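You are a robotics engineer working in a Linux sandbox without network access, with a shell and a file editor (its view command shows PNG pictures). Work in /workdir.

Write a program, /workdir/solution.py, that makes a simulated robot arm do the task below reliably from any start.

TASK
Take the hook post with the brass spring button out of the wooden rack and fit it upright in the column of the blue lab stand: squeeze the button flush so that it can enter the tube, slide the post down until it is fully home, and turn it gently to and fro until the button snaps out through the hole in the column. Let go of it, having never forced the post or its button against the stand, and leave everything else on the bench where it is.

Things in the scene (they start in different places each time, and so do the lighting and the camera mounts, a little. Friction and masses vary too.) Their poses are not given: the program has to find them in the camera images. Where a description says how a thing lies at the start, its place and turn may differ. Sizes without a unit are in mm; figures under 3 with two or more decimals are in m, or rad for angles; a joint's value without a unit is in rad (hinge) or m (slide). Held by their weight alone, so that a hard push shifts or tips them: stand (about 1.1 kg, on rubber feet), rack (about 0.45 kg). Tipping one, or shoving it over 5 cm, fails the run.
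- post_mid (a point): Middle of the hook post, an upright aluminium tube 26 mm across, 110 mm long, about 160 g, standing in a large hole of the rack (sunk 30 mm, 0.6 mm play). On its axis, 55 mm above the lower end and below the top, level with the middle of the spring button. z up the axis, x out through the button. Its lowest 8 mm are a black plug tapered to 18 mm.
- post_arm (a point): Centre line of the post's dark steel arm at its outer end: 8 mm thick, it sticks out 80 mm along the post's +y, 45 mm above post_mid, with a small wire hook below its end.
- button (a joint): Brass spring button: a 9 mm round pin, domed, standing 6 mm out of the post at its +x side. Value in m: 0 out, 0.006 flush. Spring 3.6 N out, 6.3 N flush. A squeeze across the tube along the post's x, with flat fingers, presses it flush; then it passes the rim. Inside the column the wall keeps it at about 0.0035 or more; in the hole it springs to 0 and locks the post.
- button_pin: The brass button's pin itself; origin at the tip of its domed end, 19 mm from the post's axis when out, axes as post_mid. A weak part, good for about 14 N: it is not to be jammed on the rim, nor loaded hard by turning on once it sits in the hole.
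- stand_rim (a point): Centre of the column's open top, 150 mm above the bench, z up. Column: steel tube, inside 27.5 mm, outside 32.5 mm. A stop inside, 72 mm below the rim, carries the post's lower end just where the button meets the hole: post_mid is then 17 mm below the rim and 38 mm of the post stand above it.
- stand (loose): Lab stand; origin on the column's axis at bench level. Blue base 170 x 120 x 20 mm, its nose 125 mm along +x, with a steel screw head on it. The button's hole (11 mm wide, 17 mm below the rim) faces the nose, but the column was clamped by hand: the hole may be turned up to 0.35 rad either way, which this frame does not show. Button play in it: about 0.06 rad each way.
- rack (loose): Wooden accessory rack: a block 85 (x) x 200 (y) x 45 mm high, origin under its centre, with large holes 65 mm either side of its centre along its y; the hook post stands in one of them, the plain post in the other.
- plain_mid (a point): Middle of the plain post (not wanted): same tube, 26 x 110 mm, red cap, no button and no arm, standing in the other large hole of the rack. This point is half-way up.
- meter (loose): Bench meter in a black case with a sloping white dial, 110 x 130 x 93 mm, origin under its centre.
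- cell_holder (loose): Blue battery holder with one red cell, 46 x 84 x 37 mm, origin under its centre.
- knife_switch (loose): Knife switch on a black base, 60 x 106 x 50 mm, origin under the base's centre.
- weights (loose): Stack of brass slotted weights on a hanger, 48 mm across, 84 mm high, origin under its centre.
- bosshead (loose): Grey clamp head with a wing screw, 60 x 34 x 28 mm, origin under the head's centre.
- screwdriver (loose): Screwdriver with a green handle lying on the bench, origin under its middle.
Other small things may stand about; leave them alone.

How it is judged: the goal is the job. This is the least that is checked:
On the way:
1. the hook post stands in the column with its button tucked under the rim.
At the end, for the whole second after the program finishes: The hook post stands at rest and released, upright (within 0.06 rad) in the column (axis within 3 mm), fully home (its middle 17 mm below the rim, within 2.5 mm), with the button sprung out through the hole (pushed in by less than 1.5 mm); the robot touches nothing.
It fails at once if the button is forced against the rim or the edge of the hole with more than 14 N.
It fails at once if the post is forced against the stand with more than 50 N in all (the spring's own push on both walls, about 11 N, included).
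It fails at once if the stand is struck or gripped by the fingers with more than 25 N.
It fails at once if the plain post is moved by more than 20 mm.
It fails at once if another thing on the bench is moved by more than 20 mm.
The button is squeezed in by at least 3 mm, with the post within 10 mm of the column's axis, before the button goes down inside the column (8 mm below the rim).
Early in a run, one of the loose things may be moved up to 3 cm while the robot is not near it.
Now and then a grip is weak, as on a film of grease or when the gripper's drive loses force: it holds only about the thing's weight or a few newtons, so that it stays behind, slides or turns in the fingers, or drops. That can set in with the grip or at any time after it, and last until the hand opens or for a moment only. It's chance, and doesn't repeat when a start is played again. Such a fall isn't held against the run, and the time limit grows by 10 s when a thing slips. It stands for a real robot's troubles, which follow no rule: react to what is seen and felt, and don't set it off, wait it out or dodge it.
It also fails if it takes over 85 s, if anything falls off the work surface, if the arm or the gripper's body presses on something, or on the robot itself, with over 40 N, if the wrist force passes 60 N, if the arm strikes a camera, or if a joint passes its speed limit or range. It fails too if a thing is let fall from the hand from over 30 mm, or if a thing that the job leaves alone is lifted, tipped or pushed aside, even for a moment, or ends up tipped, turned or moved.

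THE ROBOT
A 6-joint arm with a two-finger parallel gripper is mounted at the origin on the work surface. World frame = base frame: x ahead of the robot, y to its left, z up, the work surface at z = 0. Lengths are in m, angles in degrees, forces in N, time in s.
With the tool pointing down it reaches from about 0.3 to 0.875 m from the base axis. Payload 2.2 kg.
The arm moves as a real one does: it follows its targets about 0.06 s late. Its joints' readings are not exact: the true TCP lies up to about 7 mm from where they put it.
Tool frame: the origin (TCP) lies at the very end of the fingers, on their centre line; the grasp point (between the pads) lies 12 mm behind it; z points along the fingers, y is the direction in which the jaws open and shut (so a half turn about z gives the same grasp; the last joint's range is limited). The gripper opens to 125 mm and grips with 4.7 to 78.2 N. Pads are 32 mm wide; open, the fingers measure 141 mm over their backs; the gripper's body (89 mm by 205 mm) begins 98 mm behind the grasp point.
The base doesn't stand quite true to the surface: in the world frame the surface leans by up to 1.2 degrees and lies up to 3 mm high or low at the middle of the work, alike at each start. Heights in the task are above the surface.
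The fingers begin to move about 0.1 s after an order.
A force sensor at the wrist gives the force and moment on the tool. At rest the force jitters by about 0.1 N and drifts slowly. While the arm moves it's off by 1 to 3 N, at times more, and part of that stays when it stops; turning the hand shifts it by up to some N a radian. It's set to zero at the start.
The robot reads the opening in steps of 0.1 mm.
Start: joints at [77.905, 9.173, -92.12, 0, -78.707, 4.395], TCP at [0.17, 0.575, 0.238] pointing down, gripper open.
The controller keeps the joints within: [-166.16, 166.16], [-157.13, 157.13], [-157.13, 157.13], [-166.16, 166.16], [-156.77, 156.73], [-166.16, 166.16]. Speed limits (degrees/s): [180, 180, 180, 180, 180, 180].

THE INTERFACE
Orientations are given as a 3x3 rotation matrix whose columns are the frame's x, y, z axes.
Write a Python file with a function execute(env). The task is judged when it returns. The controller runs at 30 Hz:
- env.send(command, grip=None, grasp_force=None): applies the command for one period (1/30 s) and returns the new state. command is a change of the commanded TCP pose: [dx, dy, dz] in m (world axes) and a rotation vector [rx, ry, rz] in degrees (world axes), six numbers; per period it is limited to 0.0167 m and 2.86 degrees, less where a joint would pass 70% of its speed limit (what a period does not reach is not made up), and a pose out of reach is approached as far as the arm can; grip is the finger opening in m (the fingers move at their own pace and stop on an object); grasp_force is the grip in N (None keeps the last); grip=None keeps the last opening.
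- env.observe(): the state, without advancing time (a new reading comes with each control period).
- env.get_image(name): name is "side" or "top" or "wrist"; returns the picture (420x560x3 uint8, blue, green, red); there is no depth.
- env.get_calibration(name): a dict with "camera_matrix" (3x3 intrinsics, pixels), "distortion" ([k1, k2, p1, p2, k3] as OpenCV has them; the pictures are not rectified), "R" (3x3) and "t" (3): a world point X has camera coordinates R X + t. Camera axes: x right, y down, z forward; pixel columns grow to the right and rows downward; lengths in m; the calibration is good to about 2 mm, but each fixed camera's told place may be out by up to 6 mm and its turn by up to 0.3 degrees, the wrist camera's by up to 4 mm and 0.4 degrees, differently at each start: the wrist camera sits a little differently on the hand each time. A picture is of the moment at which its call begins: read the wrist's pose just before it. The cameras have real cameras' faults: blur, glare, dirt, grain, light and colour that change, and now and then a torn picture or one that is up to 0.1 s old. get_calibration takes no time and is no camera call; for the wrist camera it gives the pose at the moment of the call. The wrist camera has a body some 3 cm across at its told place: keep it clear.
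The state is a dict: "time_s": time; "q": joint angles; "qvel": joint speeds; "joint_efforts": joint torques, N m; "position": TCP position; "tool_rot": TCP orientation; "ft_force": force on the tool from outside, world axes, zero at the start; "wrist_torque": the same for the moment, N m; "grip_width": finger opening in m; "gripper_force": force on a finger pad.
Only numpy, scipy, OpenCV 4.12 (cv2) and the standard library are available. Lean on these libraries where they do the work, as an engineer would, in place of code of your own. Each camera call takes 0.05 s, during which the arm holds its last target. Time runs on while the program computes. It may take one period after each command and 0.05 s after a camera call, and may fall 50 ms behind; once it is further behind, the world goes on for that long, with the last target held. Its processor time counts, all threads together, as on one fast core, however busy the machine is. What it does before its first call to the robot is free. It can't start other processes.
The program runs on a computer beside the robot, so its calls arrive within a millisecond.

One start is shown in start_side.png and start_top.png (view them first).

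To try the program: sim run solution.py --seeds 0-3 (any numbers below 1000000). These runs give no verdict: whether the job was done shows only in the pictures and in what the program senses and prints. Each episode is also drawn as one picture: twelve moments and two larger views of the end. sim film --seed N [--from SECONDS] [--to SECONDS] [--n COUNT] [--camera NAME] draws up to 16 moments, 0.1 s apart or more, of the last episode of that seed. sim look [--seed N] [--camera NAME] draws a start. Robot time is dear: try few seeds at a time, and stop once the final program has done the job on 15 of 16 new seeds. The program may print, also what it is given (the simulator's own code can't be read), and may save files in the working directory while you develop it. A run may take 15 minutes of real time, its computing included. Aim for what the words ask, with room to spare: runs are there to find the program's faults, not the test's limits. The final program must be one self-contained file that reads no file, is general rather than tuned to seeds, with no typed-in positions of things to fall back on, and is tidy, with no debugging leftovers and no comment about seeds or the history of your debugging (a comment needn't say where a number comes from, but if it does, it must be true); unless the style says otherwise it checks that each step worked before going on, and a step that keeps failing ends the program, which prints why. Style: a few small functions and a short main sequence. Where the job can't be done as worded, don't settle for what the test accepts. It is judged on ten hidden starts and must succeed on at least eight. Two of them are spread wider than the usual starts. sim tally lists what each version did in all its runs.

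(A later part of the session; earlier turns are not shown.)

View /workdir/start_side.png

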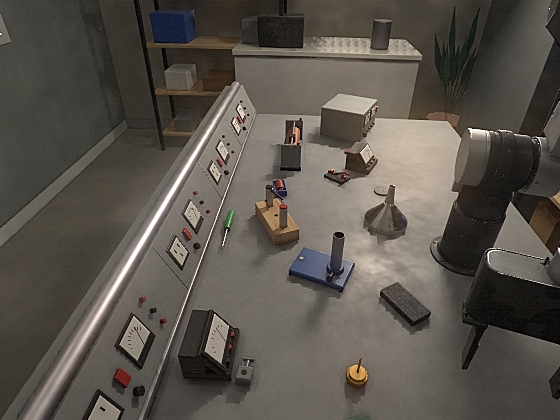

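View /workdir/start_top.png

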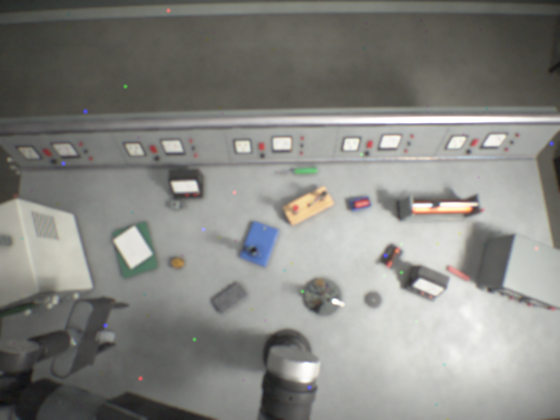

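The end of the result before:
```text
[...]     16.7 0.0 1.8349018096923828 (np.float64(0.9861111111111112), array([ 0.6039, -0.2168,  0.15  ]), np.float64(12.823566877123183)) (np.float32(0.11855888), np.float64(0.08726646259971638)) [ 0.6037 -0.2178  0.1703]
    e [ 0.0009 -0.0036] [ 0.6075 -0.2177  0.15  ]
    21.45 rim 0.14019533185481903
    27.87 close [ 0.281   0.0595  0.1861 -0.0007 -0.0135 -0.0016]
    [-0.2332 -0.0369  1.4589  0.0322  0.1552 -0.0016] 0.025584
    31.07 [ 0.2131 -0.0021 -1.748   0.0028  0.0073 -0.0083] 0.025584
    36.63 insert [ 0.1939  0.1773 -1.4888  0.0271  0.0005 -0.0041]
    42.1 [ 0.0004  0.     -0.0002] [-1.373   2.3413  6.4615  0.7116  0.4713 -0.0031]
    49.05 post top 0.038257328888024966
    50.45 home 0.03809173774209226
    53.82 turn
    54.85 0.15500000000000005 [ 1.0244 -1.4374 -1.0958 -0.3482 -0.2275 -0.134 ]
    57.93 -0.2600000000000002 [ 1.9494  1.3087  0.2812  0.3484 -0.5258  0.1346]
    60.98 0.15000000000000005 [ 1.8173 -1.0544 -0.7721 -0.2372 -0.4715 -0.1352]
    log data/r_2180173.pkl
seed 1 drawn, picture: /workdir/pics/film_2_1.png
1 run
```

```bash
cd /workdir; cat > show.py <<'E'
import pickle,sys,cv2,numpy as np,glob
def load(f): return pickle.load(open(f,'rb'))
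def sheet(I,out,cols=5,crop=None,sc=0.7):
    T=[]
    for n,st,c,im in I:
        im=im.copy()
        if crop and n=='wrist': im=cv2.resize(im[crop[0]:crop[1],crop[2]:crop[3]],(560,420),interpolation=cv2.INTER_CUBIC)
        cv2.putText(im,'%.1f'%st['time_s'],(5,25),0,0.9,(0,0,255),2); T.append(cv2.resize(im,None,fx=sc,fy=sc,interpolation=cv2.INTER_AREA))
    while len(T)%cols: T.append(T[0]*0)
    cv2.imwrite(out,np.vstack([np.hstack(T[i:i+cols]) for i in range(0,len(T),cols)]))
def plot(S,t0,t1,out):
    S=[s for s in S if t0<=s['time_s']<=t1]; t=np.array([s['time_s'] for s in S])
    rows=[('F',[s['ft_force'] for s in S]),('Mz',[[s['wrist_torque'][2]] for s in S]),('Mxy',[s['wrist_torque'][:2] for s in S]),('z',[[s['position'][2]] for s in S]),('xy',[(s['position'][:2]-S[-1]['position'][:2]).clip(-.005,.005) for s in S]),('yaw',[[np.arctan2(s['tool_rot'][1][1],s['tool_rot'][0][1])] for s in S]),('w',[[min(s['grip_width'],0.036)] for s in S]),('gf',[[s['gripper_force']] for s in S])]
    W,H=1500,150; out_im=[]
    for n,d in rows:
        d=np.array(d,float); h=H*2 if n=='F' else H; im=np.full((h,W,3),255,np.uint8); lo,hi=d.min(),d.max()+1e-9
        for k in range(int(t[0])+1,int(t[-1])+1):
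            x=int((k-t[0])/(t[-1]-t[0])*(W-1)); cv2.line(im,(x,0),(x,h),(225,225,225)); cv2.putText(im,str(k),(x,h-3),0,0.35,(90,90,90))
        y0=int(h-5+lo/(hi-lo)*(h-10)) if lo<0<hi else -1; cv2.line(im,(0,y0),(W,y0),(200,200,200))
        for j in range(d.shape[1]):
            p=np.c_[(t-t[0])/(t[-1]-t[0])*(W-1),h-5-(d[:,j]-lo)/(hi-lo)*(h-10)].astype(np.int32); cv2.polylines(im,[p],False,[(0,0,220),(0,160,0),(220,0,0)][j])
        cv2.putText(im,'%s %.4f..%.4f'%(n,lo,hi),(5,15),0,0.5,(0,0,0)); cv2.line(im,(0,0),(W,0),(0,0,0)); out_im.append(im)
    cv2.imwrite(out,np.vstack(out_im))
E
python3 -c "
from show import *
S,I=load('data/r_2180173.pkl'); sheet(I[3::3],'a.png',crop=(110,350,150,470)); plot(S,25,62,'b.png')
np.set_printoptions(precision=4,suppress=True,linewidth=200)
for s in S:
    if 9.1<s['time_s']<9.8 or 21.2<s['time_s']<21.8: print(round(s['time_s'],2),s['position'],s['ft_force'])
"
```

View /workdir/a.png

View /workdir/b.png

```text
9.13 [0.4202 0.3012 0.1271] [ 0.0049 -0.015   0.1796]
9.17 [0.4202 0.3011 0.1269] [ 0.0142 -0.143   0.1667]
9.2 [0.4202 0.3011 0.1267] [0.1724 0.0115 0.2561]
9.23 [0.4202 0.3012 0.1265] [0.1612 0.0286 0.2812]
9.27 [0.4202 0.3012 0.1263] [0.1522 0.0821 0.1623]
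9.3 [0.4202 0.3011 0.1261] [0.1686 0.1165 0.1974]
9.33 [0.4202 0.3011 0.1259] [0.0791 0.0252 0.2177]
9.37 [0.4202 0.3012 0.1257] [-0.0859 -0.0387  1.8969]
9.4 [0.4203 0.3013 0.1257] [-0.1285  0.0576  1.2519]
9.43 [0.4205 0.3014 0.1257] [0.0459 0.2461 2.7237]
9.47 [0.4206 0.3015 0.1257] [-0.3173  0.0527  3.4978]
9.5 [0.4207 0.3015 0.1257] [-0.0862  0.1091  3.6873]
9.53 [0.4207 0.3015 0.1257] [-0.3186 -0.0112  4.2575]
9.57 [0.4207 0.3015 0.1257] [-0.183  -0.0504  4.2014]
9.6 [0.4207 0.3015 0.1257] [-0.2634  0.0314  4.6025]
9.63 [0.4207 0.3015 0.1257] [-0.1761  0.0729  4.6636]
9.67 [0.4206 0.3015 0.1257] [-0.2389  0.0326  4.9313]
9.7 [0.4206 0.3015 0.1257] [-0.3458  0.0141  5.3347]
9.73 [0.4206 0.3015 0.1257] [-0.3048  0.0649  5.5272]
9.77 [0.4206 0.3015 0.1257] [-0.2781  0.005   5.7134]
21.22 [ 0.6072 -0.2175  0.1412] [0.3243 0.0567 0.1586]
21.25 [ 0.6072 -0.2175  0.141 ] [0.3901 0.0337 0.0283]
21.28 [ 0.6072 -0.2175  0.1408] [0.4359 0.1392 0.0868]
21.32 [ 0.6072 -0.2175  0.1406] [0.1989 0.0408 0.1973]
21.35 [ 0.6072 -0.2175  0.1404] [0.2421 0.226  0.4225]
21.38 [ 0.6072 -0.2175  0.1403] [0.3011 0.144  1.2456]
21.42 [ 0.6073 -0.2175  0.1402] [0.1337 0.3632 1.7826]
21.45 [ 0.6073 -0.2175  0.1402] [-0.0734  0.3993  2.2812]
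21.48 [ 0.6073 -0.2175  0.1401] [-0.2046  0.5926  3.0707]
21.52 [ 0.6073 -0.2176  0.1401] [-0.3681  0.631   3.6095]
21.55 [ 0.6073 -0.2176  0.1401] [-0.3798  0.7523  3.6528]
21.58 [ 0.6073 -0.2176  0.1401] [-0.3728  0.6585  3.7062]
21.62 [ 0.6073 -0.2176  0.1401] [-0.5275  0.7468  3.9766]
21.65 [ 0.6073 -0.2176  0.1401] [-0.5204  0.7918  4.1383]
21.68 [ 0.6073 -0.2176  0.1401] [-0.4814  0.7775  4.4666]
21.72 [ 0.6073 -0.2176  0.14  ] [-0.5921  0.7544  4.5773]
21.75 [ 0.6073 -0.2176  0.14  ] [-0.6089  0.8092  4.8336]
21.78 [ 0.6073 -0.2176  0.14  ] [-0.655   0.8493  4.9679]
```

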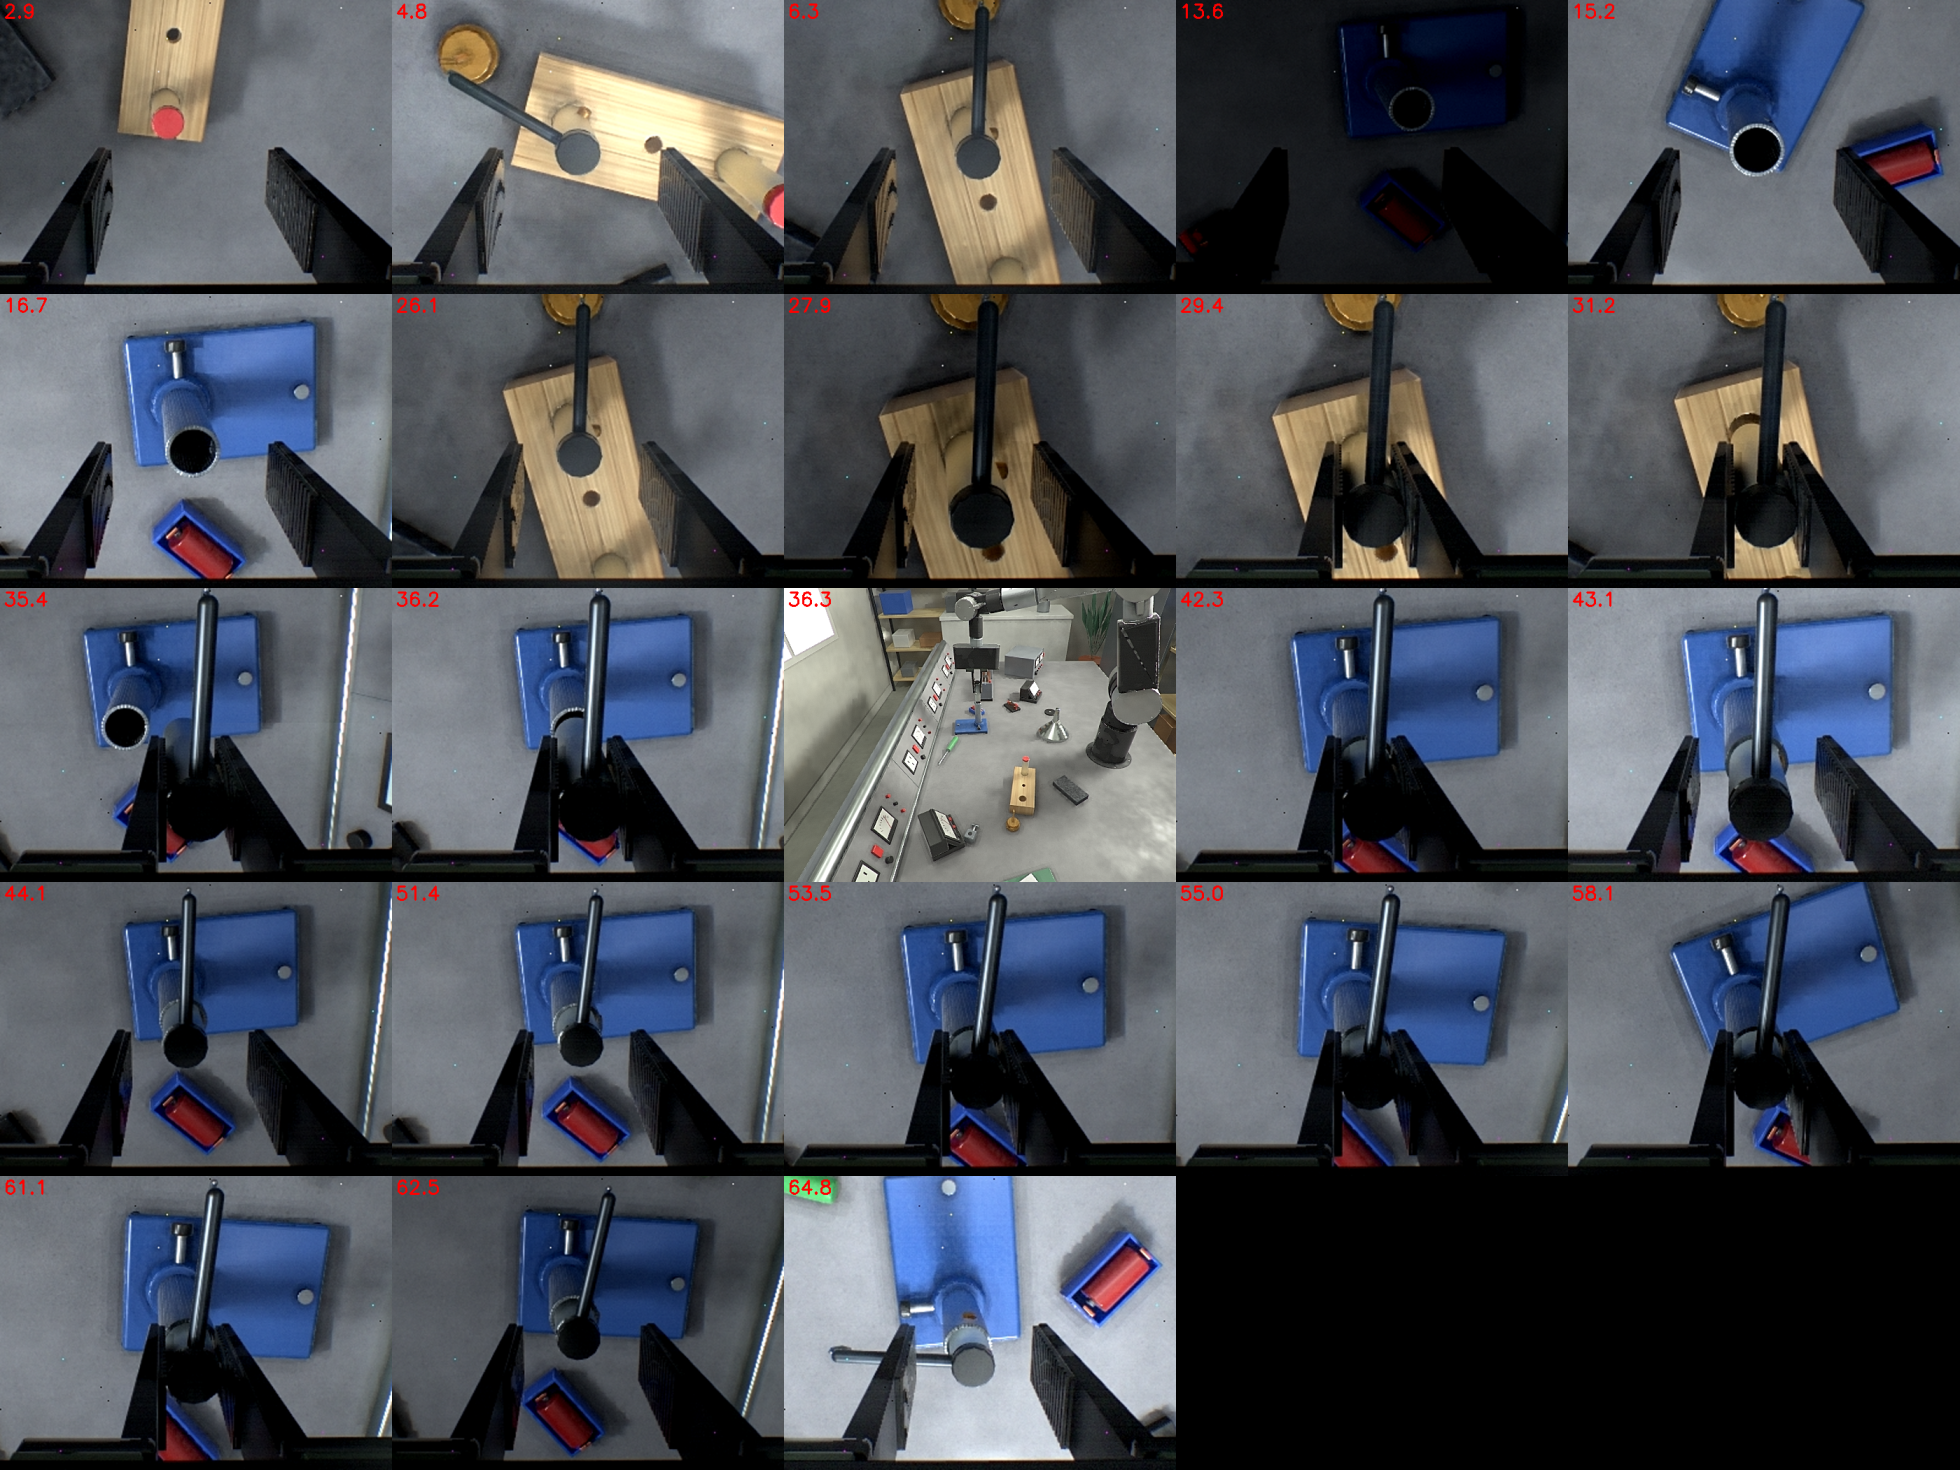

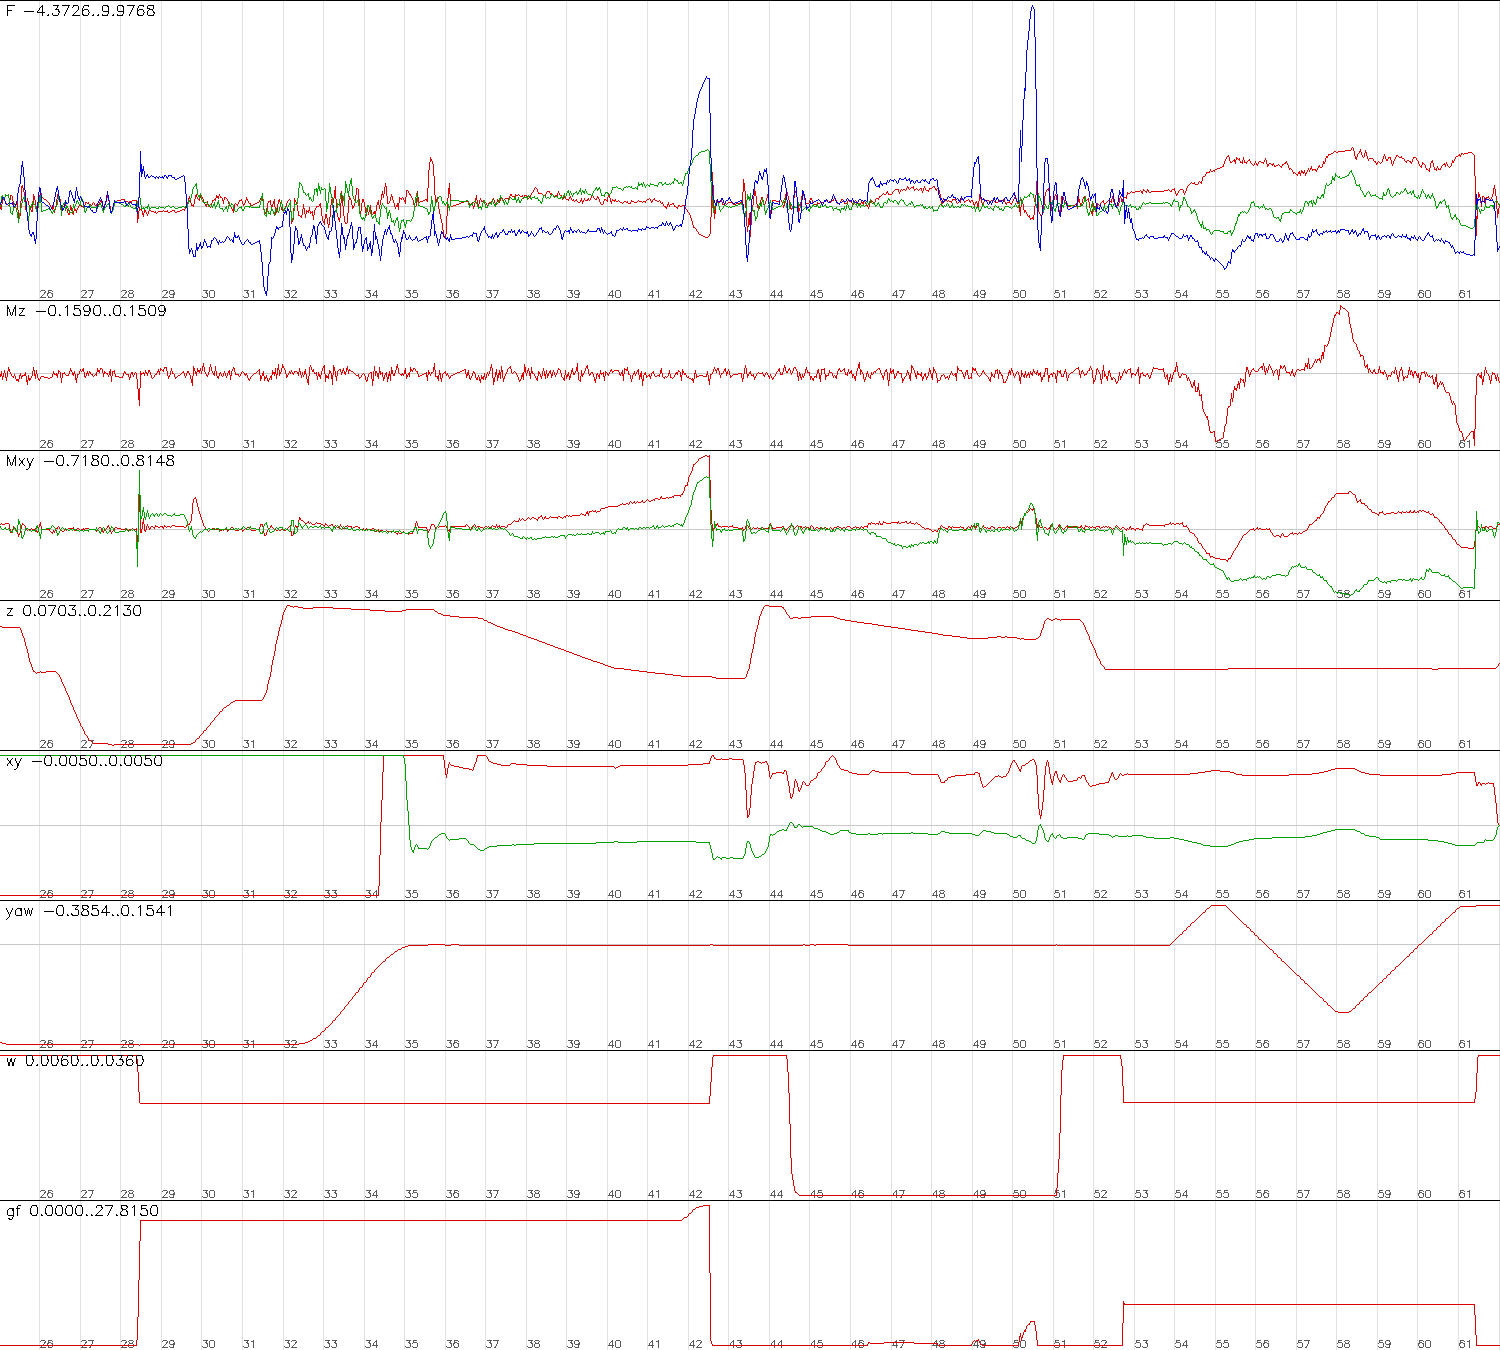

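```bash
cd /workdir; cat > solution.py <<'E'
"""Fit the hook post into the lab stand's column and lock it with its spring button.

Places come from the cameras, heights from touch, and the lock is felt as a stop in both turning directions.
Units are m, rad, N and s. A yaw is the heading of a thing's x axis; for the hand it is the heading of its jaws.
"""
import cv2
import numpy as np
from scipy.ndimage import gaussian_filter1d, map_coordinates
from scipy.optimize import least_squares
from scipy.spatial.transform import Rotation

cv2.setNumThreads(1)

DT = 1 / 30
Z = np.array([0.0, 0.0, 1.0])
POST_RADIUS, HALF_POST, ARM_BELOW_TOP = 0.013, 0.055, 0.010
BORE_RADIUS, RIM_HEIGHT, TOP_AT_HOME = 0.01375, 0.150, 0.038
BASE_SIZE, BASE_HEIGHT, COLUMN_OFFSET = (0.170, 0.120), 0.020, 0.040
RACK_SIZE, RACK_HEIGHT, HOLE_OFFSET, TOP_IN_RACK = (0.085, 0.200), 0.045, 0.065, 0.125
HOVER = 0.025      # fingertips above a thing for a close look
TRAVEL = 0.235     # fingertip height that clears the things on the bench
OPEN = 0.080
SWEEP = 0.62       # the hole's 0.35 rad, plus play and the give before a stop is felt
TRIES = 3


class Failure(Exception):
    """A step that could not be done."""


def heading(yaw):
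    return np.array([np.cos(yaw), np.sin(yaw), 0.0])


def at_height(point, z):
    return np.array([point[0], point[1], z])


def wrap(angle):
    return (angle + np.pi) % (2 * np.pi) - np.pi


# ---------------------------------------------------------------- seeing

class View:
    """A camera shot redrawn as a map of a level square around `centre`."""

    def __init__(self, shot, centre, half, res):
        image, cal = shot
        self.res, self.corner = res, np.asarray(centre) - [half, half, 0]
        to_camera = np.column_stack([cal["R"][:, :2] * res, cal["R"] @ self.corner + cal["t"]])
        size = round(2 * half / res) + 1
        maps = cv2.initUndistortRectifyMap(cal["camera_matrix"], cal["distortion"], np.linalg.inv(to_camera),
                                           np.eye(3), (size, size), cv2.CV_32FC1)
        bgr = cv2.remap(image, *maps, cv2.INTER_LINEAR, borderMode=cv2.BORDER_REPLICATE)
        self.light = np.log(bgr.max(axis=2) + 20)
        warmth = np.log((bgr[..., 2] + 12) / (bgr[..., 0] + 12))
        self.warmth = warmth - np.median(warmth)

    def grid(self, reach):
        n = int(reach / self.res) + 1
        y, x = np.mgrid[-n:n + 1, -n:n + 1] * self.res
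        return x, y

    def mean_over(self, layer, distance, low, high):
        """The layer's mean around each pixel, over the band low < distance < high."""
        kernel = np.clip(0.5 + np.minimum(distance - low, high - distance) / self.res, 0, 1)
        return cv2.filter2D(layer, -1, (kernel / kernel.sum()).astype(np.float32))

    def peak(self, score):
        _, value, _, pixel = cv2.minMaxLoc(score)
        return value, self.corner + np.array([*pixel, 0]) * self.res

    def light_at(self, points):
        pixels = (points - self.corner[:2]) / self.res
        return map_coordinates(self.light, [pixels[..., 1], pixels[..., 0]], order=1, mode="nearest")


def find_block(view, size, warm, yaws):
    """Score, centre and yaw of the best wood-coloured (warm) or blue rectangle."""
    colour = np.clip(view.warmth / (0.3 if warm else -0.4), 0, 1)
    x, y = view.grid(np.hypot(*size) / 2 + 0.02)
    found = []
    for yaw in yaws:
        c, s = np.cos(yaw), np.sin(yaw)
        outside = np.maximum(abs(c * x + s * y) - size[0] / 2, abs(c * y - s * x) - size[1] / 2)
        score = view.mean_over(colour, outside, -1, 0) - view.mean_over(colour, outside, 0, 0.016)
        found.append((*view.peak(score), yaw))
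    return max(found, key=lambda f: f[0])


def find_disc(shot, guess, radius, reach):
    """Contrast and centre of the best dark disc near `guess`."""
    view = View(shot, guess, reach + radius, 0.001)
    r = np.hypot(*view.grid(radius + 0.004))
    around = view.mean_over(view.light, r, radius, radius + 0.0025)
    return view.peak(around - view.mean_over(view.light, r, -1, radius - 0.001))


def fit_disc(shot, guess, radius, reach=0.012):
    """The centre of a dark disc from a circle fitted to its edge, or None if there is no clean edge."""
    contrast, centre = find_disc(shot, guess, radius, reach)
    angles = np.radians(np.arange(0, 360, 5))
    rays = np.column_stack([np.cos(angles), np.sin(angles)])
    radii = radius + np.arange(-0.003, 0.0025, 0.0001)
    profiles = View(shot, centre, 0.02, 0.00025).light_at(centre[:2] + rays[:, None] * radii[:, None])
    slopes = gaussian_filter1d(profiles, 4, axis=1, order=1, mode="nearest")
    edge_mm = 1000 * rays * radii[slopes.argmax(axis=1), None]
    fit = least_squares(lambda c: np.linalg.norm(edge_mm - c[:2], axis=1) - c[2], [0, 0, 1000 * radius],
                        loss="cauchy", f_scale=0.2)
    print("   disc", round(contrast, 2), np.mean(abs(fit.fun) < 0.5).round(2), fit.x[2].round(2), centre + np.array([*fit.x[:2], 0]) / 1000)  #DBG
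    if contrast < 0.15 or np.mean(abs(fit.fun) < 0.5) < 0.45:
        return None
    return centre + np.array([*fit.x[:2], 0]) / 1000


def find_arm(shot, top):
    """Contrast of the dark arm that leaves the post under `top`, and the post's yaw."""
    centre = top - ARM_BELOW_TOP * Z
    view = View(shot, centre, 0.09, 0.001)
    angles = np.radians(np.arange(0, 360, 0.5))
    along = np.column_stack([np.cos(angles), np.sin(angles)])[:, None]
    line = centre[:2] + along * np.linspace(0.022, 0.076, 28)[:, None]
    left, near_left, near_right, right = (view.light_at(line + side * along[..., ::-1] * [-1, 1])
                                          for side in (0.006, 0.0028, -0.0028, -0.006))
    score = gaussian_filter1d(np.minimum(left - near_left, right - near_right).mean(axis=1), 2, mode="wrap")
    return score.max(), wrap(angles[score.argmax()] - np.pi / 2)


# ---------------------------------------------------------------- moving and feeling

class Robot:
    def __init__(self, env):
        self.env, self.state = env, env.observe()
        self.yaw = np.arctan2(self.rot[1, 1], self.rot[0, 1])
        self.up = Z                       # the bench's normal
        self.sight_error = np.zeros(3)    # the wrist camera's error in the tool frame

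    pos = property(lambda self: np.array(self.state["position"]))
    rot = property(lambda self: np.array(self.state["tool_rot"]))
    wrench = property(lambda self: np.concatenate([self.state["ft_force"], self.state["wrist_torque"]]))

    def step(self, shift=(0, 0, 0), turn=(0, 0, 0), **grip):
        self.state = self.env.send(np.concatenate([shift, np.degrees(turn)]), **grip)

    def wait(self, seconds=0.2, **grip):
        """Hold still; returns the mean wrench of the last 0.2 s."""
        wrenches = []
        for _ in range(round(seconds / DT)):
            self.step(**grip)
            wrenches.append(self.wrench)
        return np.mean(wrenches[-6:], axis=0)

    def move(self, target, yaw=None, speed=0.45, settle=0.2, **grip):
        """A smooth straight move that ends with the hand square to the bench."""
        yaw = self.yaw if yaw is None else yaw
        shift, spin = target - self.pos, (yaw - self.yaw) * Z
        level = np.column_stack([heading(self.yaw + np.pi / 2), heading(self.yaw), -Z])
        lean = Rotation.from_rotvec(np.cross(Z, self.up))
        goal = lean * Rotation.from_rotvec(spin) * Rotation.from_matrix(level)
        rest = (Rotation.from_rotvec(-spin) * goal * Rotation.from_matrix(self.rot).inv()).as_rotvec()
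        far, angle = np.linalg.norm(shift), np.linalg.norm(spin) + np.linalg.norm(rest)
        seconds = max(1.5 * far / speed, 1.5 * angle / 1.4, 2.2 * np.sqrt(far), 0.1)
        u = np.linspace(0, 1, int(seconds / DT) + 2)
        progress = u * u * (3 - 2 * u)
        path = Rotation.from_rotvec(np.outer(progress, spin)) * Rotation.from_rotvec(np.outer(progress, rest))
        for part, turn in zip(np.diff(progress), (path[1:] * path[:-1].inv()).as_rotvec()):
            self.step(shift * part, turn, **grip)
        self.yaw = yaw
        if settle:
            self.wait(settle)

    def press(self, depth, limit, speed=0.014, yielding=False):
        """Go down by at most `depth`, slowing as the force nears `limit`. True if something stopped the hand."""
        zero, start = self.wait(), self.pos
        for _ in range(int((2 * depth / speed + 2) / DT)):
            force = (self.wrench - zero)[:3]
            load = force @ self.up / limit
            if load > 0.75:
                return True
            if (start - self.pos) @ self.up > depth:
                return False
            aside = give_way(force) if yielding else 0
            self.step(aside - self.up * speed * DT * min(1, 1 - load))
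        return True

    def shot(self, camera="wrist"):
        """The median of three pictures, with the camera's calibration."""
        cal = {key: np.array(value, float) for key, value in self.env.get_calibration(camera).items()}
        a, b, c = (self.env.get_image(camera) for _ in range(3))
        return np.maximum(np.minimum(a, b), np.minimum(np.maximum(a, b), c)).astype(np.float32), cal

    def see(self, what, detector):
        """Take wrist shots until the detector finds something."""
        for _ in range(2 * TRIES):
            found = detector(self.shot())
            if found is not None:
                return found
            self.wait()
        raise Failure(f"cannot see {what}")

    def see_disc(self, what, guess, radius, reach=0.012):
        error = self.rot @ self.sight_error
        return self.see(what, lambda shot: fit_disc(shot, guess + error, radius, reach)) - error


def give_way(force):
    """A small sideways step that relieves a sideways force."""
    side = np.array([force[0], force[1], 0.0])
    size = np.linalg.norm(side) + 1e-9
    return side / size * np.clip(size - 0.6, 0, 5) * 5e-5


def yaw_range(point):
    """The hand yaws that keep the last joint well inside its range above `point`."""
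    middle = np.arctan2(point[1], point[0]) - np.pi / 2
    return middle - np.radians(158), middle + np.radians(158)


def nearest_yaw(yaw, point):
    low, high = yaw_range(point)
    return np.clip((low + high) / 2 + wrap(yaw - (low + high) / 2 - 1) + 1, low, high)


def grasp_yaw(yaw, point, spare=0.0):
    """`yaw` or its half turn, whichever the last joint can reach with `spare` to either side."""
    high = yaw_range(point)[1] - spare
    return high - (high - yaw) % np.pi


# ---------------------------------------------------------------- the steps

def find_on_bench(robot, what, size, height, warm):
    """Find a block with the top camera, go over it and return its centre and yaw from the wrist camera."""
    for _ in range(TRIES):
        bench = View(robot.shot("top"), [0.6, 0.0, height], 0.5, 0.006)
        score, centre, yaw = find_block(bench, size, warm, np.radians(np.arange(-90, 90, 10)))
        print("   top", score, centre, yaw)  #DBG
        if score > 0.25:
            return centre, yaw
        robot.wait()
    raise Failure(f"cannot see {what}")


def survey(robot, what, block, size, warm, offset, height, radius):
    """Look at a block from above; returns the dark disc that lies `offset` to one side of its centre, and the
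    block's yaw, half turned if need be so that `offset` leads to that disc."""
    centre, rough_yaw = block

    def detect(shot):
        view = View(shot, centre, 0.18, 0.003)
        score, middle, yaw = find_block(view, size, warm, rough_yaw + np.radians(np.arange(-21, 22, 3)))
        ends = [(*find_disc(shot, at_height(middle + Rotation.from_rotvec(a * Z).apply(offset), height), radius, 0.008), a)
                for a in (yaw, wrap(yaw + np.pi))]
        contrast, disc, yaw = max(ends, key=lambda end: end[0])
        print("   survey", score, middle, ends)  #DBG
        return (disc, yaw) if score > 0.25 and contrast > 0.25 else None

    robot.move(at_height(centre, TRAVEL) - [0, 0.06, 0], 0.0, grip=0.125)
    return robot.see(what, detect)


def feel_height(robot, what, point, opening):
    """Touch the top of a thing with the fingertips and return to the hover height."""
    robot.move(point + (HOVER - 0.003) * Z, settle=0.3, grip=opening)
    if not robot.press(HOVER + 0.02, 4.0):
        raise Failure(f"did not feel {what}")
    height = robot.pos[2]
    robot.move(at_height(point, height + HOVER), settle=0)
    robot.wait(0.3, grip=OPEN)
    return at_height(point, height)


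def measure_stand(robot, stand):
    """The rim's centre and the nose's yaw. Seeing the rim at two hand yaws also gives the camera's error."""
    rim, nose = survey(robot, "the stand", stand, BASE_SIZE, False, [-COLUMN_OFFSET, 0, 0], RIM_HEIGHT, BORE_RADIUS)
    yaw = nearest_yaw(nose, rim)
    sightings = []
    for turned in (-1.05, 0.0):
        robot.move(rim + HOVER * Z, yaw + turned)
        sightings.append((robot.rot[:2, :2], robot.see_disc("the rim", rim, BORE_RADIUS)[:2]))
    (rot_a, seen_a), (rot_b, seen_b) = sightings
    rim[:2] = seen_b - rot_b @ np.linalg.solve(rot_a - rot_b, seen_a - seen_b)
    rim = feel_height(robot, "the rim", rim, 0.022)
    robot.sight_error = robot.rot.T @ (robot.see_disc("the rim", rim, BORE_RADIUS) - rim)
    print(robot.state["time_s"], "rim", rim, nose, robot.sight_error)  #DBG
    return rim, nose


def see_post(robot, top):
    """The top and the yaw of the upright hook post, from a close look."""
    def detect_arm(shot):
        contrast, yaw = find_arm(shot, top + robot.rot @ robot.sight_error)
        print("   arm", contrast, yaw)  #DBG
        return yaw if contrast > 0.08 else None

    top = robot.see_disc("the hook post", top, POST_RADIUS)
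    return top, robot.see("the post's arm", detect_arm)


def measure_post(robot, rack):
    """The top and the yaw of the hook post in the rack."""
    top, _ = survey(robot, "the hook post", rack, RACK_SIZE, True, [0, HOLE_OFFSET, 0], TOP_IN_RACK, POST_RADIUS)
    robot.move(top + HOVER * Z, grip=OPEN)
    top, yaw = see_post(robot, top)
    robot.move(top + HOVER * Z, nearest_yaw(yaw, top), settle=0)
    return see_post(robot, feel_height(robot, "the post's top", top, 0.004))


def bench_normal(rim, top):
    """The bench's normal, as far as the two touched heights show it."""
    line = (top - TOP_IN_RACK * Z) - (rim - RIM_HEIGHT * Z)
    normal = Z - line * line[2] / (line @ line)
    return normal / np.linalg.norm(normal)


def squeeze_button(robot, top, yaw):
    """Grip the post across its button, the fingertips level with the button's middle."""
    robot.move(top + HOVER * robot.up, grasp_yaw(yaw, top), settle=0, grip=0.06)
    robot.move(top - (HALF_POST - 0.004) * robot.up, settle=0.1)
    robot.move(top - HALF_POST * robot.up)
    zero = robot.wait()
    robot.wait(0.5, grip=0.0, grasp_force=30)
    print(robot.state["time_s"], "grip", robot.state["grip_width"], robot.state["gripper_force"], robot.wait() - zero, robot.pos - (top - HALF_POST * robot.up))  #DBG
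    return zero


def carry(robot, rim, nose, post_yaw):
    robot.shot()
    robot.move(robot.pos + 0.02 * robot.up, speed=0.06)
    print(robot.state["time_s"], "lift", robot.wait())  #DBG
    robot.shot()
    robot.move(robot.pos + (TRAVEL - robot.pos[2]) * robot.up, settle=0)
    yaw = np.clip(robot.yaw + wrap(nose - post_yaw), *yaw_range(rim))
    robot.move(rim + 0.075 * robot.up + 0.04 * heading(yaw), yaw, speed=0.35)
    seen = robot.see_disc("the rim", rim, BORE_RADIUS, 0.035)
    print(robot.state["time_s"], "carried", robot.wait(), robot.state["grip_width"], seen - rim)  #DBG
    return seen if np.linalg.norm(seen - rim) > 0.002 else rim


def tuck(robot, rim):
    """Lower the post into the column until the fingers meet the rim, and let go."""
    robot.move(rim + (HALF_POST + 0.008) * robot.up, settle=0.1)
    robot.move(rim + (HALF_POST + 0.003) * robot.up, settle=0.1)
    robot.press(HALF_POST + 0.008, 5.0, yielding=True)
    print(robot.state["time_s"], "tuck", robot.pos - rim, robot.wrench)  #DBG
    axis = robot.pos - robot.up * ((robot.pos - rim) @ robot.up)
    robot.wait(0.4, grip=0.05)
    return axis


def push_home(robot, rim):
    """Press on the post's top with shut fingers; returns how far the top then stands above the rim."""
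    robot.move(rim + (HALF_POST + 0.012) * robot.up, settle=0)
    robot.wait(0.3, grip=0.004)
    robot.press(0.035, 8.0, speed=0.012)
    height = (robot.pos - rim) @ robot.up
    print(robot.state["time_s"], "home", height)  #DBG
    robot.move(rim + (height + HOVER) * robot.up, settle=0)
    robot.wait(0.3, grip=OPEN)
    return height


def twist(robot, goal, zero, limit=0.12):
    """Turn the held post toward hand yaw `goal`, lightly pressed home. True if a stop was felt first."""
    sign, load = np.sign(goal - robot.yaw), 0.0
    while sign * (goal - robot.yaw) > 0:
        wrench = robot.wrench - zero
        load += 0.5 * (-sign * wrench[5] / limit - load)
        if load > 0.75:
            return True
        angle = sign * 0.35 * DT * min(1, 1 - load)
        robot.step(give_way(wrench[:3]) + robot.up * np.clip(wrench[2] - 1.0, -2, 2) * 2e-5, angle * robot.up)
        robot.yaw += angle
    return False


def lock(robot, rim, nose):
    """Turn the post to and fro until it stops both ways, and let go. True if it is locked."""
    _, yaw = see_post(robot, rim + TOP_AT_HOME * robot.up)
    middle = grasp_yaw(nose, rim, SWEEP)
    robot.move(robot.pos, middle + wrap(yaw - nose), settle=0, grip=0.05)
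    robot.move(rim + 0.012 * robot.up, settle=0.1)
    robot.move(rim + 0.008 * robot.up)
    zero = robot.wait()
    robot.wait(0.5, grip=0.0, grasp_force=8)
    stops = []
    for side in (1, -1, 1):
        if twist(robot, middle + side * SWEEP, zero):
            stops.append(robot.yaw)
        print(robot.state["time_s"], "twist", robot.yaw - middle, stops, robot.wrench - zero)  #DBG
        if len(stops) == 2:
            twist(robot, np.mean(stops), zero)
            break
    robot.wait(0.4, grip=0.05)
    robot.move(rim + (TOP_AT_HOME + HOVER) * robot.up, grip=OPEN)
    return len(stops) == 2 and 0.1 < abs(stops[0] - stops[1]) < 0.55


def fit_post(robot):
    stand = find_on_bench(robot, "the stand", BASE_SIZE, BASE_HEIGHT, False)
    rack = find_on_bench(robot, "the rack", RACK_SIZE, RACK_HEIGHT, True)
    rim, nose = measure_stand(robot, stand)
    robot.move(at_height(rim, TRAVEL - 0.02), settle=0)
    top, yaw = measure_post(robot, rack)
    robot.up = bench_normal(rim, top)
    print(robot.state["time_s"], "post", top, yaw, robot.up)  #DBG
    squeeze_button(robot, top, yaw)
    rim = carry(robot, rim, nose, yaw)
    rim = tuck(robot, rim)
    if abs(push_home(robot, rim) - TOP_AT_HOME) > 0.002:
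        raise Failure("not home")
    if not lock(robot, rim, nose):
        raise Failure("not locked")


def execute(env):
    try:
        fit_post(Robot(env))
        print("Done: the post is home and locked.")
    except Failure as failure:
        print(f"Stopped: {failure}.")
E
cat > devend.py <<'E'

_fit = fit_post
def fit_post(robot):
    _fit(robot)
    print("END", robot.state["time_s"])
    robot.move(robot.pos + 0.03 * heading(robot.yaw), robot.yaw - 1.57); robot.shot()
E
cat solution.py devend.py logwrap.py > dev.py; sim run dev.py --seeds 2-5
```

```text
seed 2: ran (33.57 s)
  peaks (forces smoothed over 0.04 s; joint_speed as a share of its limit): {'wrist_N': 6.53, 'joint_speed': 0.48}
  printed:
       top 0.6731019020080566 [0.664 0.226 0.02 ] -0.17453292519943295
       top 0.5828046798706055 [ 0.604 -0.158  0.045] -0.17453292519943295
       survey 0.8025146722793579 [0.673 0.235 0.02 ] [(1.5227351188659668, array([0.6359, 0.2382, 0.15  ]), np.float64(-0.17453292519943295)), (0.05179929733276367, array([0.7196, 0.2153, 0.15  ]), np.float64(2.9670597283903604))]
       disc 1.14 1.0 13.25 [0.6333 0.2408 0.15  ]
       disc 1.33 0.99 13.21 [0.6346 0.2399 0.15  ]
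       disc 1.17 1.0 13.41 [0.6351 0.2386 0.1467]
    9.25 rim [0.6347 0.2415 0.1467] -0.17453292519943295 [-0.0028  0.0009 -0.    ]
       survey 0.8553600907325745 [ 0.601 -0.158  0.045] [(0.49133825302124023, array([ 0.6333, -0.073 ,  0.125 ]), np.float64(-0.17453292519943295)), (0.8015356063842773, array([ 0.5907, -0.221 ,  0.125 ]), np.float64(2.9670597283903604))]
       disc 0.35 0.65 12.71 [ 0.59   -0.2196  0.125 ]
       arm 0.47459128 -0.23561944901923448
       disc 0.4 0.6 13.34 [ 0.5906 -0.223   0.1153]
       arm 0.42175177 -0.21816615649929094
    16.95 post [ 0.5904 -0.22    0.1153] -0.21816615649929094 [-0.0013 -0.0137  0.9999]
    19.15 grip 0.025584 31.51269008012605 [-1.436   0.4091  2.9711  0.1508  0.4593  0.0024] [ 0.0013 -0.0005  0.0023]
    20.2 lift [-0.1729  0.0199 -1.9725  0.0052  0.0791 -0.0003]
       disc 1.39 1.0 13.31 [0.6352 0.2384 0.1466]
    23.6167 carried [ 0.0575 -0.1546 -1.6968 -0.0132 -0.0027  0.0004] 0.025584 [ 0.0001 -0.0002  0.    ]
    29.1 tuck [0.0013 0.0018 0.0058] [-0.9152 -0.3395  2.1424 -0.0932  0.2551  0.0013]
    31.6 home 0.05803424657851505
    Stopped: not home.
    log data/r_2182571.pkl
seed 3: ran (33.43 s)
  peaks (forces smoothed over 0.04 s; joint_speed as a share of its limit): {'wrist_N': 8.37, 'joint_speed': 0.47}
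  printed:
       top 0.762265145778656 [ 0.646 -0.194  0.02 ] -0.17453292519943295
       top 0.5108486413955688 [0.586 0.232 0.045] 0.3490658503988659
       survey 0.7724910974502563 [ 0.661 -0.197  0.02 ] [(2.0902466773986816, array([ 0.6265, -0.1949,  0.15  ]), np.float64(-0.12217304763960306)), (0.08819866180419922, array([ 0.704 , -0.1986,  0.15  ]), np.float64(3.0194196059501905))]
       disc 2.1 1.0 12.94 [ 0.6292 -0.1924  0.15  ]
       disc 2.18 0.99 12.9 [ 0.6267 -0.1917  0.15  ]
       disc 2.24 1.0 13.45 [ 0.6274 -0.1954  0.1404]
    10.7167 rim [ 0.6273 -0.1943  0.1404] -0.12217304763960306 [-0.0011  0.0002  0.    ]
       survey 0.8020777702331543 [0.577 0.235 0.045] [(0.6062564849853516, array([0.5306, 0.3158, 0.125 ]), np.float64(0.4014257279586958)), (0.9325251579284668, array([0.6044, 0.1732, 0.125 ]), np.float64(-2.7401669256310974))]
       disc 0.91 0.85 12.3 [0.6061 0.1724 0.125 ]
       arm 1.038907 0.30543261909900776
       disc 0.91 0.75 12.55 [0.6069 0.1709 0.1208]
       arm 1.0492686 0.30543261909900776
    17.85 post [0.6064 0.1719 0.1208] 0.30543261909900776 [ 0.0008 -0.0146  0.9999]
    20.0833 grip 0.02548 30.50487574682961 [-0.6887 -0.1673  1.5645 -0.101   0.2393  0.0087] [0.0013 0.0004 0.0019]
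    21.1667 lift [ 0.0525  0.1193 -1.6464 -0.0253  0.0236  0.0041]
       disc 2.15 1.0 13.45 [ 0.6271 -0.1954  0.1404]
    24.2167 carried [ 0.0479  0.1577 -1.466  -0.0093 -0.0017  0.0004] 0.025376 [-0.0003 -0.      0.    ]
    29.0 tuck [ 0.0001 -0.0001  0.0113] [-1.1048  0.7436  2.9199  0.202   0.3168  0.0001]
    31.4667 home 0.058049303759928894
    Stopped: not home.
    log data/r_2182470.pkl
seed 4: ran (43.12 s)
  peaks (forces smoothed over 0.04 s; joint_speed as a share of its limit): {'wrist_N': 6.52, 'joint_speed': 0.49}
  printed:
       top 0.7125537395477295 [0.592 0.172 0.02 ] 0.17453292519943295
       top 0.6314838528633118 [ 0.592 -0.182  0.045] 0.17453292519943295
       survey 0.8040542602539062 [0.589 0.175 0.02 ] [(2.2602031230926514, array([0.5535, 0.1684, 0.15  ]), np.float64(0.12217304763960306)), (0.0878152847290039, array([0.65  , 0.1721, 0.15  ]), np.float64(-3.0194196059501905))]
       disc 1.56 1.0 12.94 [0.573  0.1628 0.15  ]
       disc 1.79 0.96 12.82 [0.5702 0.163  0.15  ]
       disc 2.38 1.0 13.13 [0.5714 0.1613 0.1465]
    9.0167 rim [0.5714 0.1604 0.1465] 0.12217304763960306 [0.0008 0.0002 0.    ]
       survey 0.8598277568817139 [ 0.598 -0.182  0.045] [(0.5041694641113281, array([ 0.5591, -0.0985,  0.125 ]), np.float64(0.2792526803190927)), (0.6955957412719727, array([ 0.6139, -0.2435,  0.125 ]), np.float64(-2.8623399732707))]
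       disc 0.62 0.68 12.41 [ 0.6151 -0.2418  0.125 ]
       arm 0.61691785 0.15707963267948966
       disc 0.65 0.71 13.11 [ 0.6161 -0.2456  0.1144]
       arm 0.7418723 0.15707963267948966
    16.45 post [ 0.6161 -0.2465  0.1144] 0.15707963267948966 [ 0.0019 -0.0173  0.9998]
    18.65 grip 0.02548 32.2623519210174 [-0.9167  0.3043  2.4039  0.0927  0.2542 -0.0013] [ 0.0013 -0.0008  0.0023]
    19.7333 lift [-0.0489 -0.0205 -1.679   0.0007  0.0554 -0.0061]
       disc 2.4 1.0 13.15 [0.5718 0.1609 0.1465]
    22.95 carried [ 0.0959 -0.2008 -1.5996 -0.0371 -0.0042 -0.0081] 0.02548 [ 0.0004 -0.0004  0.    ]
    28.9333 tuck [-0.0003  0.0006 -0.0004] [-1.3832  0.071   2.4859  0.034   0.3854 -0.0008]
    33.1667 home 0.03798876474173776
       disc 0.64 0.62 12.95 [0.5708 0.1623 0.1845]
       arm 0.54996514 0.15707963267948966
    36.7333 twist 0.2721783783327844 [np.float64(0.3943514259723874)] [ 0.8273 -2.5664  1.3744 -0.6028 -0.0554 -0.1093]
    38.0 twist -0.14204857012475536 [np.float64(0.3943514259723874), np.float64(-0.01987552248515235)] [ 0.1801  0.4447  0.84    0.0308 -0.0493  0.1206]
    END 39.7333
    Done: the post is home and locked.
    log data/r_2182758.pkl
seed 5: ran (45.38 s)
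  peaks (forces smoothed over 0.04 s; joint_speed as a share of its limit): {'wrist_N': 6.35, 'joint_speed': 0.47}
  printed:
       top 0.780502200126648 [ 0.52  -0.224  0.02 ] -0.17453292519943295
       top 0.5586291551589966 [0.514 0.238 0.045] 0.0
       survey 0.7858282327651978 [ 0.526 -0.218  0.02 ] [(1.8620200157165527, array([ 0.4889, -0.2168,  0.15  ]), np.float64(-0.17453292519943295)), (0.14694738388061523, array([ 0.5716, -0.2237,  0.15  ]), np.float64(2.9670597283903604))]
       disc 1.44 1.0 12.89 [ 0.4677 -0.2058  0.15  ]
       disc 1.71 1.0 12.94 [ 0.4635 -0.2024  0.15  ]
       disc 2.02 1.0 13.25 [ 0.4626 -0.204   0.1431]
    10.7167 rim [ 0.4626 -0.2077  0.1431] -0.17453292519943295 [ 0.0036 -0.0007 -0.    ]
       survey 0.8058387637138367 [0.514 0.247 0.045] [(0.33602237701416016, array([0.5244, 0.3329, 0.125 ]), np.float64(-0.05235987755982989)), (0.9416399002075195, array([0.5106, 0.1811, 0.125 ]), np.float64(3.089232776029963))]
       disc 0.96 0.83 12.31 [0.5103 0.1804 0.125 ]
       arm 1.0856338 0.3577924966588375
       disc 1.16 0.92 12.36 [0.5095 0.1792 0.1225]
       arm 1.228074 0.3577924966588375
    17.8167 post [0.5114 0.1761 0.1225] 0.3577924966588375 [-0.0014 -0.0113  0.9999]
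    20.05 grip 0.02548 31.113405765497646 [-0.069  -0.2965  0.6696 -0.0687 -0.0149 -0.0002] [0.0016 0.0004 0.0017]
    21.1333 lift [ 0.0848 -0.772  -1.5095 -0.1643  0.0653  0.0109]
       disc 1.97 1.0 13.3 [ 0.4629 -0.2048  0.1432]
    24.25 carried [ 0.0335 -0.0694 -1.6544 -0.0083 -0.0081  0.001 ] 0.02548 [ 0.0004 -0.0008  0.    ]
    30.1 tuck [-0.0014 -0.0001 -0.0005] [-2.1627  1.0403  2.5579  0.2851  0.681   0.0223]
    34.3 home 0.03779404479379625
       disc 0.72 0.74 12.64 [ 0.463  -0.2033  0.1812]
       arm 0.6444852 -0.17453292519943275
    38.9 twist 0.5561361030361046 [np.float64(0.38160317783667164)] [ 1.1114 -0.8248  3.0175 -0.1307 -0.2887 -0.0997]
    40.2667 twist 0.1584540195207613 [np.float64(0.38160317783667164), np.float64(-0.01607890567867168)] [ 0.8821  2.429  -1.4722  0.6325 -0.2562  0.1175]
    END 42.0
    Done: the post is home and locked.
    log data/r_2182818.pkl
seed 2 drawn, picture: /workdir/pics/film_6_2.png
seed 3 drawn, picture: /workdir/pics/film_6_3.png
seed 4 drawn, picture: /workdir/pics/film_6_4.png
seed 5 drawn, picture: /workdir/pics/film_6_5.png
4 run
```

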